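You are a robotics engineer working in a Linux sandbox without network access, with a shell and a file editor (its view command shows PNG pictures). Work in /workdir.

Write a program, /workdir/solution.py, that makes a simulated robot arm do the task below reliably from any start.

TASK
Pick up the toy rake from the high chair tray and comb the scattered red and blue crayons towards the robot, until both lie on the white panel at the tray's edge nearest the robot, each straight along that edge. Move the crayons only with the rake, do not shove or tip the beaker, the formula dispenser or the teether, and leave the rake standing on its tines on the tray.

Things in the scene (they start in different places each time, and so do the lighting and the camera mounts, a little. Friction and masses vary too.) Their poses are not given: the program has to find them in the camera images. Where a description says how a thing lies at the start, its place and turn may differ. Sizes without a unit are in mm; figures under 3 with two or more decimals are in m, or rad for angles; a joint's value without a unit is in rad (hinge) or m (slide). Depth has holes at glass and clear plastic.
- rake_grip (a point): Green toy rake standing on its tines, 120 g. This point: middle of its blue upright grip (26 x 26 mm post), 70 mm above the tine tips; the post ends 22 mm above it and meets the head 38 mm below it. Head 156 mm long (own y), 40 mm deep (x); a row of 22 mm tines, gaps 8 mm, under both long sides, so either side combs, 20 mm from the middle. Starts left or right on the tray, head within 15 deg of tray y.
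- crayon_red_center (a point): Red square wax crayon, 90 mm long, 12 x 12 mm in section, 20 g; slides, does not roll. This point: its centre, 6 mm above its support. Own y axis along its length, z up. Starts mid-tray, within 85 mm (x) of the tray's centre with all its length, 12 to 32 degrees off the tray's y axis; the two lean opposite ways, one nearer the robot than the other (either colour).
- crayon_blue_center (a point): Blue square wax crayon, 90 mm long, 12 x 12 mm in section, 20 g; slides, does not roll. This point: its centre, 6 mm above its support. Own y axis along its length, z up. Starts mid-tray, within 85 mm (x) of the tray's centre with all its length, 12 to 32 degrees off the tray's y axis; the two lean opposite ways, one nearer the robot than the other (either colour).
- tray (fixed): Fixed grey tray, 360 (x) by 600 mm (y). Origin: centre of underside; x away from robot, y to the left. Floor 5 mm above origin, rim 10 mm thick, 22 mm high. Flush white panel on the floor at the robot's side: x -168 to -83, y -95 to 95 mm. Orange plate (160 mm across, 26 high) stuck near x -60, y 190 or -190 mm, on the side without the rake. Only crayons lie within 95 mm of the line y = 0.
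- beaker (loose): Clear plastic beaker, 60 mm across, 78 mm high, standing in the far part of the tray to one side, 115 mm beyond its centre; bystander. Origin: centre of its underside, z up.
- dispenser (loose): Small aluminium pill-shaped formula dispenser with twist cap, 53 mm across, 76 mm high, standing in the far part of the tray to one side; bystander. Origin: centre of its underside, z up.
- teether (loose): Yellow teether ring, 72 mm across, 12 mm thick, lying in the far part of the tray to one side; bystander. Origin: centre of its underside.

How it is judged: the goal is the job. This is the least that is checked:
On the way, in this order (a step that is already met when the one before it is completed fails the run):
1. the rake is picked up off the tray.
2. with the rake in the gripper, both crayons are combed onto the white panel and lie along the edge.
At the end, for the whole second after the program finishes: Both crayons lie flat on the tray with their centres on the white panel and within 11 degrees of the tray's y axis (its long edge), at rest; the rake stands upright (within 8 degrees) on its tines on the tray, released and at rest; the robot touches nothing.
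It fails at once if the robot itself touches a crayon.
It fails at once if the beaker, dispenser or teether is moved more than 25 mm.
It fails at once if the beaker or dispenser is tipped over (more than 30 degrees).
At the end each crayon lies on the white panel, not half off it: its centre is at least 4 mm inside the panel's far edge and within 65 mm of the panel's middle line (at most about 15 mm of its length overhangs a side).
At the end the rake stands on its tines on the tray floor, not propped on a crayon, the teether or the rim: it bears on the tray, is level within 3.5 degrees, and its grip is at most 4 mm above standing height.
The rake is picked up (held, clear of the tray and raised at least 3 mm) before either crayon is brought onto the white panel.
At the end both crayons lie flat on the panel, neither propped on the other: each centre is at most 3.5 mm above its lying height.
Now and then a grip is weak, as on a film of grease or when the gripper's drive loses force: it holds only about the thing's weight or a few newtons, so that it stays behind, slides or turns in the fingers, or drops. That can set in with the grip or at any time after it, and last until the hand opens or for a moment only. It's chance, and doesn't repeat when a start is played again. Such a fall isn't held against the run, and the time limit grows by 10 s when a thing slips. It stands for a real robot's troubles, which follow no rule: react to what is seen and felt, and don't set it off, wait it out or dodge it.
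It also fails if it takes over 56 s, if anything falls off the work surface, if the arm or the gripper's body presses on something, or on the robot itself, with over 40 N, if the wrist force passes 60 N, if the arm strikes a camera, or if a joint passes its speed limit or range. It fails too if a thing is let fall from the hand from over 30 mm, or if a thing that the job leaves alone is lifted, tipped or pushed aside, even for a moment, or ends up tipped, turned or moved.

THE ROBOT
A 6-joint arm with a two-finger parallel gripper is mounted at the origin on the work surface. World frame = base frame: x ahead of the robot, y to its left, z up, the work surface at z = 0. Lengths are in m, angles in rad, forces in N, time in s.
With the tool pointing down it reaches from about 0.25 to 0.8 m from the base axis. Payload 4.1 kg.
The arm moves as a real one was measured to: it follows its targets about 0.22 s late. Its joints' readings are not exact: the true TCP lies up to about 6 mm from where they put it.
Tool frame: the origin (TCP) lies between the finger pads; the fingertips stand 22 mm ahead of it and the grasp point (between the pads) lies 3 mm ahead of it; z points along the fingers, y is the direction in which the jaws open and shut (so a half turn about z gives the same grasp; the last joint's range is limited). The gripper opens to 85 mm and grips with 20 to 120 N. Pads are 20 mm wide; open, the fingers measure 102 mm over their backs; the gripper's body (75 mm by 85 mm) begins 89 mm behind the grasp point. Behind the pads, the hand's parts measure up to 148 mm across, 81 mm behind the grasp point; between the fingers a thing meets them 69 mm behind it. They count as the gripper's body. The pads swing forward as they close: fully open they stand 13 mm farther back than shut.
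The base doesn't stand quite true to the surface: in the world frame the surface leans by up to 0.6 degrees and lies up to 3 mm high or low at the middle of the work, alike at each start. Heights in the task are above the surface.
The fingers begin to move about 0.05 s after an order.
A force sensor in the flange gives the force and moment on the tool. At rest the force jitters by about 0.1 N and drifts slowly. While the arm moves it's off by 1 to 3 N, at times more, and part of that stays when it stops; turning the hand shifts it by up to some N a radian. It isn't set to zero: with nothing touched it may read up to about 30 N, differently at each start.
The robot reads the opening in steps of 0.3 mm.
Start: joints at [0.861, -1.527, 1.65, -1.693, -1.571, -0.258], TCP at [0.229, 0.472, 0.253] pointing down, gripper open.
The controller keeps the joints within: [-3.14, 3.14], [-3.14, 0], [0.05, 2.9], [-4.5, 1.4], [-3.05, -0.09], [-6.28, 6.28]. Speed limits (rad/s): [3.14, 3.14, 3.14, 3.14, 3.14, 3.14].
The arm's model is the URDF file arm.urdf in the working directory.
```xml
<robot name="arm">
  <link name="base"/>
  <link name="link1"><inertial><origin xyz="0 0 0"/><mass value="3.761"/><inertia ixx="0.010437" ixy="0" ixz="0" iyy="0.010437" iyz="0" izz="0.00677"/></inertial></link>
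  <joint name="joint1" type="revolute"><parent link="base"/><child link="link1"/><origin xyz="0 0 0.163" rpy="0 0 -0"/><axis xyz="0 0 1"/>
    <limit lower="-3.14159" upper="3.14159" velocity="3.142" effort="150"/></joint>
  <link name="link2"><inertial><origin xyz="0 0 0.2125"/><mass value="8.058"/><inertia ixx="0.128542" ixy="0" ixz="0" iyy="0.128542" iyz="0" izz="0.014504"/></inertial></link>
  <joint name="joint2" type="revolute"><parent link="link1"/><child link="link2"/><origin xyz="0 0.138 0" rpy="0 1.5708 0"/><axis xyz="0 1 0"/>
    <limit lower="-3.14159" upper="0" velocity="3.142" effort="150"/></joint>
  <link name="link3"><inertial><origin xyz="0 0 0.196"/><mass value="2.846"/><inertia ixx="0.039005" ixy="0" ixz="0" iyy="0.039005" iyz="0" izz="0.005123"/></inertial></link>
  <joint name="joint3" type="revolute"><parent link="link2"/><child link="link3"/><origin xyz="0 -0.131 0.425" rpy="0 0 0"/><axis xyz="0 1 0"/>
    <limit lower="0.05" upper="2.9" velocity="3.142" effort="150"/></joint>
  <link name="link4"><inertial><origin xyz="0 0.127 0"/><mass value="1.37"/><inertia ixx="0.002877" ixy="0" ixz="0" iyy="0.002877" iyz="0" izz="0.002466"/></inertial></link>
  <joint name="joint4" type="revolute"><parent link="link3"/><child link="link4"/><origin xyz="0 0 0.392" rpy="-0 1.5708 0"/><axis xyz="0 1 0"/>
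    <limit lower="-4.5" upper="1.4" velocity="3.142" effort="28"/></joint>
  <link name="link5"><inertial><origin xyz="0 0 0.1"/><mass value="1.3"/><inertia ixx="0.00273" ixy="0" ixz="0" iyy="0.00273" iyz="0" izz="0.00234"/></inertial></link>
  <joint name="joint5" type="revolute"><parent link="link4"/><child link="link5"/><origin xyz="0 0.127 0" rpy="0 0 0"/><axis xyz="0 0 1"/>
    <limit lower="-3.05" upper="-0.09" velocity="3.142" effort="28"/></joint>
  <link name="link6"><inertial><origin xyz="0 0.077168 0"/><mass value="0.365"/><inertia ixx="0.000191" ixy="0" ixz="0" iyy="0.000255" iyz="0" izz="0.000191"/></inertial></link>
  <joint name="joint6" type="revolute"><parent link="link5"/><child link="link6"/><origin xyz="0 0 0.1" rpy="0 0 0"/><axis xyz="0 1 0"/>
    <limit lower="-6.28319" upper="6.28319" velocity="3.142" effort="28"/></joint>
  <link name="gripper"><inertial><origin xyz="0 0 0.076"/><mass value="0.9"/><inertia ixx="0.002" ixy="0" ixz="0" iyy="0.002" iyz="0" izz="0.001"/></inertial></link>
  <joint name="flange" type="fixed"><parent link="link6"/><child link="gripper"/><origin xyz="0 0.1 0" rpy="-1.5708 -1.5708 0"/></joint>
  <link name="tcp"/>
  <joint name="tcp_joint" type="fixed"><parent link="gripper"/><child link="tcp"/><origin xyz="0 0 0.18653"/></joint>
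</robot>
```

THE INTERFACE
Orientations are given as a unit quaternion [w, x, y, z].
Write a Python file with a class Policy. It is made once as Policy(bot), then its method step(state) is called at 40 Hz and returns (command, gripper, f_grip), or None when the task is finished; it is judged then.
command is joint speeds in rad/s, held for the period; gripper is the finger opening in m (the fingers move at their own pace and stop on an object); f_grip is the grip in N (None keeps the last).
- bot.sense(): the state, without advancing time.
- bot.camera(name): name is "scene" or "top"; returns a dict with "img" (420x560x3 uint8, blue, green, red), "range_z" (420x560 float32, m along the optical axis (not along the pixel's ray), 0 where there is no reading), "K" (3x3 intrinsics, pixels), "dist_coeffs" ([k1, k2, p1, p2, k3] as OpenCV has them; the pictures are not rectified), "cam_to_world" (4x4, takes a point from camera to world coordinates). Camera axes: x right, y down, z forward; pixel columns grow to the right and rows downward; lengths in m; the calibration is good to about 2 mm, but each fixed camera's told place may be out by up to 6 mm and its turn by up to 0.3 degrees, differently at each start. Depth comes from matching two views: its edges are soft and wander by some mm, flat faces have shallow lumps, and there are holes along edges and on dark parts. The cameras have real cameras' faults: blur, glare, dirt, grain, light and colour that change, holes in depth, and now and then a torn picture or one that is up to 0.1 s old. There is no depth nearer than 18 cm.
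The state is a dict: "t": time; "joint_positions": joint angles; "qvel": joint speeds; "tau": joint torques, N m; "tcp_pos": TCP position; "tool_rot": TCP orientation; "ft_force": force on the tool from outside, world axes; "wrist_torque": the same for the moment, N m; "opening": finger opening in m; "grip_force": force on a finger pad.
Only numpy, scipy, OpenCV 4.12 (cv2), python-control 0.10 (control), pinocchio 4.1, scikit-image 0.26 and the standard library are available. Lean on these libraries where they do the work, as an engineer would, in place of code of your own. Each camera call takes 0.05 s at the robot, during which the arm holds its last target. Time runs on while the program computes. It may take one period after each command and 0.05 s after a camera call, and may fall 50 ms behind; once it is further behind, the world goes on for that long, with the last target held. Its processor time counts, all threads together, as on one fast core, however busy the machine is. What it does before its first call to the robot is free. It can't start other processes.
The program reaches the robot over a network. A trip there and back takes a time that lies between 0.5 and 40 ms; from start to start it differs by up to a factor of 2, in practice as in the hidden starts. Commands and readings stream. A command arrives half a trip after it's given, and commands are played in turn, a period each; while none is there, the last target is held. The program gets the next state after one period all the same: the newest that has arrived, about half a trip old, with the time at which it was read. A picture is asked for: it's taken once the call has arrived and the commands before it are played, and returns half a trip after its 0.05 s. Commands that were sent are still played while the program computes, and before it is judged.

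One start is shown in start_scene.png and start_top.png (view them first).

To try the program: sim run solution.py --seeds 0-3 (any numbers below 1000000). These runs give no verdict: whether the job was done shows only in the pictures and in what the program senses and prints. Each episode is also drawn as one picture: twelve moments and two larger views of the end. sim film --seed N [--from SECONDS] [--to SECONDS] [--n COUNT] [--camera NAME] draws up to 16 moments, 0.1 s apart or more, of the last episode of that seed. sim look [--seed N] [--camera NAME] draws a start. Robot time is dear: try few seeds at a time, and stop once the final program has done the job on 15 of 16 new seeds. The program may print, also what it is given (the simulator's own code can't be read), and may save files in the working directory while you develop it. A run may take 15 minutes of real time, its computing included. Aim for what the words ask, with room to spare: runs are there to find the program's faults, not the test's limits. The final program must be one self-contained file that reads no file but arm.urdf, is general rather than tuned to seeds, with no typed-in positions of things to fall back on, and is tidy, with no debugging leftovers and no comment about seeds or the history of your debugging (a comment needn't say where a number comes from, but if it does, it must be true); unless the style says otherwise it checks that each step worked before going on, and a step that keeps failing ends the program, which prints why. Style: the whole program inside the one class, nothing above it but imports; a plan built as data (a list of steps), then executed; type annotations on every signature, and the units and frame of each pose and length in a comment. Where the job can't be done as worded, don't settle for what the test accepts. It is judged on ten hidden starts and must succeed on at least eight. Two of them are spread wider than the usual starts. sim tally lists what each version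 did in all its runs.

View /workdir/start_scene.png

View /workdir/start_top.png

```bash
cd /workdir; ls -la; sim --help; sim run --help; sim film --help; sim look --help; nproc; python3 -V
```

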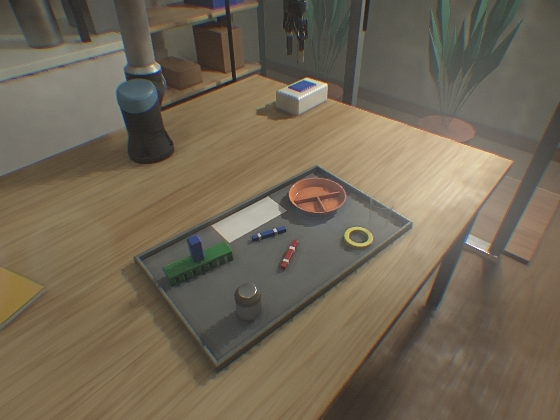

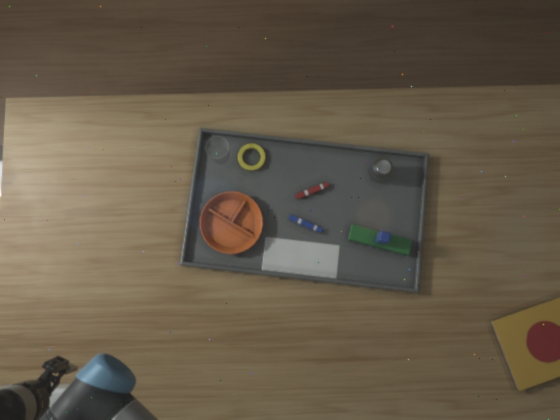

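```text
total 520
drwxr-xr-x  3 agent agent   4096 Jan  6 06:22 .
drwxr-xr-x 23 root  root    4096 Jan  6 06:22 ..
-rw-r--r--  1 agent agent   2854 Jan  1  1970 arm.urdf
drwxr-xr-x  2 agent agent   4096 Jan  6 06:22 pics
-rw-r--r--  1 agent agent 312051 Jan  1  1970 start_scene.png
-rw-r--r--  1 agent agent 198913 Jan  1  1970 start_top.png
usage: sim [-h] {run,look,film,tally} ...

positional arguments:
  {run,look,film,tally}

options:
  -h, --help            show this help message and exit
usage: sim run [-h] [--seeds SEEDS] [--film] program

positional arguments:
  program

options:
  -h, --help     show this help message and exit
  --seeds SEEDS
  --film
usage: sim film [-h] [--seed SEED] [--from START] [--to STOP] [--n N]
                [--camera CAMERA]

options:
  -h, --help       show this help message and exit
  --seed SEED
  --from START
  --to STOP
  --n N
  --camera CAMERA
usage: sim look [-h] [--seed SEED] [--camera CAMERA]

options:
  -h, --help       show this help message and exit
  --seed SEED
  --camera CAMERA
4
Python 3.13.15
```

```bash
cd /workdir; mkdir -p data; cat > cap.py <<'E'
import numpy as np, pickle, time, os
class Policy:
    def __init__(s,bot):
        s.bot=bot
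    def step(s,st):
        d={'st':st}
        for n in ('top','scene'):
            d[n]=[s.bot.camera(n) for _ in range(3)]
        k=len(os.listdir('data'))
        pickle.dump(d,open(f'data/c{k}.pkl','wb'))
        print(k,st, s.bot.sense()['t'])
        for n in ('top','scene'): print({a:b for a,b in d[n][0].items() if a not in('img','range_z')})
        return None
E
sim run cap.py --seeds 0-7; ls data pics
```

```text
seed 0: ran (1.67 s)
  peaks (forces smoothed over 0.04 s; joint_speed as a share of its limit): {'wrist_N': 0.03, 'joint_speed': 0.0}
  printed:
    2 {'t': 0.0, 'joint_positions': array([ 0.860892, -1.527108,  1.649616, -1.6932  , -1.5708  , -0.258132]), 'qvel': array([ 0.00092973, -0.00059347, -0.00173465, -0.00147733, -0.00140812,
           -0.00031898]), 'tau': array([-1.87435552e-01, -2.48997339e+01, -2.29866373e+01, -2.53597337e+00,
           -7.64110442e-03,  2.45764168e-03]), 'tcp_pos': array([0.22920191, 0.47230676, 0.25315494]), 'tool_rot': array([ 1.72379164e-05,  8.47514228e-01,  5.30772674e-01, -4.92671024e-05]), 'ft_force': array([  4.99875993,   9.43437174, -15.79152072]), 'wrist_torque': array([ 0.2200038 , -0.28437402, -0.0991199 ]), 'grip_force': 0.0, 'opening': 0.08534} 0.3667
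    {'K': array([[534.53166667,   0.        , 277.62166667],
           [  0.        , 534.38      , 211.76333333],
           [  0.        ,   0.        ,   1.        ]]), 'dist_coeffs': array([0., 0., 0., 0., 0.]), 'cam_to_world': array([[-0.00728915, -0.98784606,  0.15526441,  0.4092047 ],
           [-0.99996192,  0.00645542, -0.00587326,  0.0294649 ],
           [ 0.00479958, -0.15530131, -0.98785549,  1.33241508],
           [ 0.        ,  0.        ,  0.        ,  1.        ]])}
    {'K': array([[377.475     ,   0.        , 287.94083333],
           [  0.        , 377.06666667, 210.025     ],
           [  0.        ,   0.        ,   1.        ]]), 'dist_coeffs': array([-5.457e-02,  6.415e-02,  2.800e-04, -1.000e-05, -2.073e-02]), 'cam_to_world': array([[ 0.76105409,  0.40621117, -0.50575602,  1.08782158],
           [ 0.64866348, -0.483393  ,  0.58784938, -0.53666688],
           [-0.00568793, -0.77545064, -0.63138258,  0.68508599],
           [ 0.        ,  0.        ,  0.        ,  1.        ]])}
seed 1: ran (1.67 s)
  peaks (forces smoothed over 0.04 s; joint_speed as a share of its limit): {'wrist_N': 0.03, 'joint_speed': 0.0}
  printed:
    3 {'t': 0.0, 'joint_positions': array([ 0.860904, -1.527096,  1.649604, -1.693212, -1.5708  , -0.258096]), 'qvel': array([-0.00033326,  0.00029686, -0.00146527, -0.00079321,  0.00210641,
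            0.00127463]), 'tau': array([-1.86102559e-01, -2.49077945e+01, -2.29835950e+01, -2.53506050e+00,
           -8.48466555e-04,  5.72311102e-03]), 'tcp_pos': array([0.2292018 , 0.47231598, 0.25315592]), 'tool_rot': array([ 1.54579316e-05,  8.47520597e-01,  5.30762503e-01, -4.35371648e-05]), 'ft_force': array([ 1.35707096, -9.11758309, -4.0753899 ]), 'wrist_torque': array([-0.0858756 ,  0.04624669, -0.1156021 ]), 'grip_force': 0.0, 'opening': 0.08534} 0.3667
    {'K': array([[534.53166667,   0.        , 277.62166667],
           [  0.        , 534.38      , 211.76333333],
           [  0.        ,   0.        ,   1.        ]]), 'dist_coeffs': array([0., 0., 0., 0., 0.]), 'cam_to_world': array([[-1.99247018e-02, -9.86452714e-01,  1.62831355e-01,
             3.91845181e-01],
           [-9.99800831e-01,  1.98447016e-02, -2.11798062e-03,
             4.01082318e-02],
           [-1.14205193e-03, -1.62841124e-01, -9.86651643e-01,
             1.35355992e+00],
           [ 0.00000000e+00,  0.00000000e+00,  0.00000000e+00,
             1.00000000e+00]])}
    {'K': array([[377.475     ,   0.        , 287.94083333],
           [  0.        , 377.06666667, 210.025     ],
           [  0.        ,   0.        ,   1.        ]]), 'dist_coeffs': array([-5.457e-02,  6.415e-02,  2.800e-04, -1.000e-05, -2.073e-02]), 'cam_to_world': array([[ 7.72392581e-01,  3.79894272e-01, -5.09008883e-01,
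             1.09034877e+00],
           [ 6.35145277e-01, -4.61452476e-01,  6.19396553e-01,
            -5.58209275e-01],
           [ 4.21793543e-04, -8.01711890e-01, -5.97710522e-01,
             6.46764988e-01],
           [ 0.00000000e+00,  0.00000000e+00,  0.00000000e+00,
             1.00000000e+00]])}
seed 2: ran (1.65 s)
  peaks (forces smoothed over 0.04 s; joint_speed as a share of its limit): {'wrist_N': 0.03, 'joint_speed': 0.0}
  printed:
    1 {'t': 0.0, 'joint_positions': array([ 0.860916, -1.527096,  1.649616, -1.6932  , -1.570812, -0.258084]), 'qvel': array([-5.61019461e-04, -8.43452430e-04,  1.25578684e-03, -5.82293601e-05,
            1.22143580e-03, -1.66194092e-03]), 'tau': array([-1.87413470e-01, -2.49132130e+01, -2.29868776e+01, -2.53609591e+00,
           -7.08333772e-03, -4.42902548e-03]), 'tcp_pos': array([0.22919388, 0.47231084, 0.25314885]), 'tool_rot': array([ 2.47504285e-05,  8.47520596e-01,  5.30762503e-01, -5.32147482e-05]), 'ft_force': array([ -0.37529323,  -3.37281025, -13.58472858]), 'wrist_torque': array([ 0.13641887,  0.17554196, -0.04579561]), 'grip_force': 0.0, 'opening': 0.08534} 0.35
    {'K': array([[534.53166667,   0.        , 277.62166667],
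           [  0.        , 534.38      , 211.76333333],
           [  0.        ,   0.        ,   1.        ]]), 'dist_coeffs': array([0., 0., 0., 0., 0.]), 'cam_to_world': array([[ 0.01461735, -0.98713429,  0.15922383,  0.40331096],
           [-0.99949987, -0.01889106, -0.02536033,  0.05708112],
           [ 0.02804196, -0.1587735 , -0.98691673,  1.35873294],
           [ 0.        ,  0.        ,  0.        ,  1.        ]])}
    {'K': array([[377.475     ,   0.        , 287.94083333],
           [  0.        , 377.06666667, 210.025     ],
           [  0.        ,   0.        ,   1.        ]]), 'dist_coeffs': array([-5.457e-02,  6.415e-02,  2.800e-04, -1.000e-05, -2.073e-02]), 'cam_to_world': array([[ 0.7564498 ,  0.39705935, -0.51973798,  1.10703057],
           [ 0.65352332, -0.49078826,  0.57622404, -0.53055795],
           [-0.02628616, -0.77554546, -0.63074423,  0.67070097],
           [ 0.        ,  0.        ,  0.        ,  1.        ]])}
seed 3: ran (1.67 s)
  peaks (forces smoothed over 0.04 s; joint_speed as a share of its limit): {'wrist_N': 0.03, 'joint_speed': 0.0}
  printed:
    0 {'t': 0.0, 'joint_positions': array([ 0.860904, -1.527096,  1.649592, -1.6932  , -1.570776, -0.258096]), 'qvel': array([-0.0008618 ,  0.00088744,  0.00029423,  0.00030533, -0.00024604,
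           -0.00123304]), 'tau': array([-1.92558282e-01, -2.49223165e+01, -2.29882624e+01, -2.52919962e+00,
           -4.18264682e-03, -8.82663359e-04]), 'tcp_pos': array([0.22919696, 0.4723209 , 0.25316058]), 'tool_rot': array([ 3.99888394e-06,  8.47520597e-01,  5.30762503e-01, -4.70994993e-05]), 'ft_force': array([4.49062991, 0.07249219, 0.59622951]), 'wrist_torque': array([-0.003635  , -0.05909053, -0.02240797]), 'grip_force': 0.0, 'opening': 0.08534} 0.3667
    {'K': array([[534.53166667,   0.        , 277.62166667],
           [  0.        , 534.38      , 211.76333333],
           [  0.        ,   0.        ,   1.        ]]), 'dist_coeffs': array([0., 0., 0., 0., 0.]), 'cam_to_world': array([[ 0.02318385, -0.99100075,  0.13183334,  0.41634688],
           [-0.99972829, -0.02266212,  0.00545664,  0.04028586],
           [-0.00241991, -0.13192403, -0.99125688,  1.35960914],
           [ 0.        ,  0.        ,  0.        ,  1.        ]])}
    {'K': array([[377.475     ,   0.        , 287.94083333],
           [  0.        , 377.06666667, 210.025     ],
           [  0.        ,   0.        ,   1.        ]]), 'dist_coeffs': array([-5.457e-02,  6.415e-02,  2.800e-04, -1.000e-05, -2.073e-02]), 'cam_to_world': array([[ 0.75706674,  0.40338435, -0.51393679,  1.10626345],
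           [ 0.65322729, -0.48180124,  0.58409046, -0.54599432],
           [-0.01200243, -0.777913  , -0.62825736,  0.672033  ],
           [ 0.        ,  0.        ,  0.        ,  1.        ]])}
seed 4: ran (1.69 s)
  peaks (forces smoothed over 0.04 s; joint_speed as a share of its limit): {'wrist_N': 0.03, 'joint_speed': 0.0}
  printed:
    4 {'t': 0.0, 'joint_positions': array([ 0.860904, -1.527096,  1.649604, -1.693188, -1.570788, -0.258096]), 'qvel': array([-0.00018318,  0.00040739, -0.00042514, -0.00153244, -0.00072821,
            0.00011547]), 'tau': array([-1.88485479e-01, -2.49179823e+01, -2.29882899e+01, -2.53365826e+00,
           -1.25806533e-02, -3.36491418e-03]), 'tcp_pos': array([0.22919471, 0.47231301, 0.25315352]), 'tool_rot': array([ 1.32907422e-05,  8.47520597e-01,  5.30762503e-01, -5.67773797e-05]), 'ft_force': array([-11.27885538,  -1.02571121,  -3.36433728]), 'wrist_torque': array([ 0.00855218,  0.34709943, -0.1172253 ]), 'grip_force': 0.0, 'opening': 0.08534} 0.3833
    {'K': array([[534.53166667,   0.        , 277.62166667],
           [  0.        , 534.38      , 211.76333333],
           [  0.        ,   0.        ,   1.        ]]), 'dist_coeffs': array([0., 0., 0., 0., 0.]), 'cam_to_world': array([[ 0.01178476, -0.98633753,  0.16431495,  0.3929249 ],
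           [-0.99989227, -0.01018602,  0.01056892,  0.02701676],
           [-0.00875081, -0.1644218 , -0.9863513 ,  1.3569853 ],
           [ 0.        ,  0.        ,  0.        ,  1.        ]])}
    {'K': array([[377.475     ,   0.        , 287.94083333],
           [  0.        , 377.06666667, 210.025     ],
           [  0.        ,   0.        ,   1.        ]]), 'dist_coeffs': array([-5.457e-02,  6.415e-02,  2.800e-04, -1.000e-05, -2.073e-02]), 'cam_to_world': array([[ 0.74855777,  0.39312154, -0.53396322,  1.10383206],
           [ 0.66284545, -0.46459228,  0.58718815, -0.52091275],
           [-0.01723888, -0.79347934, -0.60835299,  0.67160609],
           [ 0.        ,  0.        ,  0.        ,  1.        ]])}
seed 5: ran (1.68 s)
  peaks (forces smoothed over 0.04 s; joint_speed as a share of its limit): {'wrist_N': 0.03, 'joint_speed': 0.0}
  printed:
    5 {'t': 0.0, 'joint_positions': array([ 0.860904, -1.527108,  1.649604, -1.693212, -1.570788, -0.25812 ]), 'qvel': array([ 0.00051272,  0.00190244, -0.00079606, -0.00234732,  0.00067766,
           -0.0003477 ]), 'tau': array([-1.87877455e-01, -2.49292485e+01, -2.29944468e+01, -2.53082507e+00,
           -1.42304694e-02,  2.86064731e-03]), 'tcp_pos': array([0.22919849, 0.47231741, 0.25316201]), 'tool_rot': array([ 7.94676545e-06,  8.47514228e-01,  5.30772674e-01, -3.95889036e-05]), 'ft_force': array([  2.08682385, -11.07048535,  -2.19067739]), 'wrist_torque': array([-0.67888179, -0.22050079,  0.45611602]), 'grip_force': 0.0, 'opening': 0.08534} 0.375
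    {'K': array([[534.53166667,   0.        , 277.62166667],
           [  0.        , 534.38      , 211.76333333],
           [  0.        ,   0.        ,   1.        ]]), 'dist_coeffs': array([0., 0., 0., 0., 0.]), 'cam_to_world': array([[-0.01596648, -0.9883321 ,  0.15147516,  0.40173604],
           [-0.99970752,  0.01302746, -0.02037527,  0.05192117],
           [ 0.01816419, -0.15175617, -0.98825104,  1.34451308],
           [ 0.        ,  0.        ,  0.        ,  1.        ]])}
    {'K': array([[377.475     ,   0.        , 287.94083333],
           [  0.        , 377.06666667, 210.025     ],
           [  0.        ,   0.        ,   1.        ]]), 'dist_coeffs': array([-5.457e-02,  6.415e-02,  2.800e-04, -1.000e-05, -2.073e-02]), 'cam_to_world': array([[ 0.76540313,  0.40248079, -0.50216259,  1.09405516],
           [ 0.64349998, -0.46881253,  0.60508064, -0.54891912],
           [ 0.00811322, -0.78627223, -0.61782696,  0.67095707],
           [ 0.        ,  0.        ,  0.        ,  1.        ]])}
seed 6: ran (1.67 s)
  peaks (forces smoothed over 0.04 s; joint_speed as a share of its limit): {'wrist_N': 0.03, 'joint_speed': 0.0}
  printed:
    6 {'t': 0.0, 'joint_positions': array([ 0.860892, -1.527108,  1.649604, -1.6932  , -1.570812, -0.258084]), 'qvel': array([-0.00097091,  0.00154956,  0.0002289 , -0.00167665, -0.00047035,
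            0.00025172]), 'tau': array([-1.90396921e-01, -2.49186311e+01, -2.29872843e+01, -2.52789777e+00,
           -1.20045736e-03,  2.74752875e-03]), 'tcp_pos': array([0.22920713, 0.47230757, 0.25316081]), 'tool_rot': array([ 2.11874554e-05,  8.47526966e-01,  5.30752333e-01, -4.17559976e-05]), 'ft_force': array([-4.85319495, 12.60977616,  1.38937422]), 'wrist_torque': array([0.32864222, 0.11296212, 0.04652334]), 'grip_force': 0.0, 'opening': 0.08534} 0.3667
    {'K': array([[534.53166667,   0.        , 277.62166667],
           [  0.        , 534.38      , 211.76333333],
           [  0.        ,   0.        ,   1.        ]]), 'dist_coeffs': array([0., 0., 0., 0., 0.]), 'cam_to_world': array([[ 0.01267783, -0.98991905,  0.14106578,  0.42891903],
           [-0.99989639, -0.01351268, -0.00496179,  0.02593127],
           [ 0.00681794, -0.14098826, -0.98998779,  1.3468205 ],
           [ 0.        ,  0.        ,  0.        ,  1.        ]])}
    {'K': array([[377.475     ,   0.        , 287.94083333],
           [  0.        , 377.06666667, 210.025     ],
           [  0.        ,   0.        ,   1.        ]]), 'dist_coeffs': array([-5.457e-02,  6.415e-02,  2.800e-04, -1.000e-05, -2.073e-02]), 'cam_to_world': array([[ 0.76750053,  0.39493152, -0.50494755,  1.08943231],
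           [ 0.64103836, -0.47721683,  0.60111057, -0.54249046],
           [-0.00357196, -0.78504343, -0.61943043,  0.67763524],
           [ 0.        ,  0.        ,  0.        ,  1.        ]])}
seed 7: ran (1.67 s)
  peaks (forces smoothed over 0.04 s; joint_speed as a share of its limit): {'wrist_N': 0.03, 'joint_speed': 0.0}
  printed:
    7 {'t': 0.0, 'joint_positions': array([ 0.860892, -1.527096,  1.649604, -1.693224, -1.570788, -0.258108]), 'qvel': array([-7.11873915e-04,  4.38917399e-05,  1.90854472e-04, -5.52715408e-04,
            1.62919676e-03, -1.37471007e-03]), 'tau': array([-1.88645092e-01, -2.49117007e+01, -2.29922666e+01, -2.52203555e+00,
           -1.17933938e-02, -8.54967867e-03]), 'tcp_pos': array([0.2292071 , 0.47231808, 0.25315712]), 'tool_rot': array([ 7.94676545e-06,  8.47520598e-01,  5.30762503e-01, -3.95889036e-05]), 'ft_force': array([ 2.66096998, -8.84572416,  0.9588926 ]), 'wrist_torque': array([-0.18080644, -0.06135428, -0.01385154]), 'grip_force': 0.0, 'opening': 0.08534} 0.3667
    {'K': array([[534.53166667,   0.        , 277.62166667],
           [  0.        , 534.38      , 211.76333333],
           [  0.        ,   0.        ,   1.        ]]), 'dist_coeffs': array([0., 0., 0., 0., 0.]), 'cam_to_world': array([[ 0.02946542, -0.98554677,  0.16682132,  0.38853069],
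           [-0.99954115, -0.02787944,  0.01184145,  0.03062763],
           [-0.00701942, -0.16709368, -0.98591604,  1.3376305 ],
           [ 0.        ,  0.        ,  0.        ,  1.        ]])}
    {'K': array([[377.475     ,   0.        , 287.94083333],
           [  0.        , 377.06666667, 210.025     ],
           [  0.        ,   0.        ,   1.        ]]), 'dist_coeffs': array([-5.457e-02,  6.415e-02,  2.800e-04, -1.000e-05, -2.073e-02]), 'cam_to_world': array([[ 0.78506265,  0.35931452, -0.50454903,  1.0817999 ],
           [ 0.61862228, -0.49605221,  0.60929359, -0.55397885],
           [-0.03135463, -0.79045891, -0.61171202,  0.64614898],
           [ 0.        ,  0.        ,  0.        ,  1.        ]])}
8 run
data:
c0.pkl
c1.pkl
c2.pkl
c3.pkl
c4.pkl
c5.pkl
c6.pkl
c7.pkl

pics:
```

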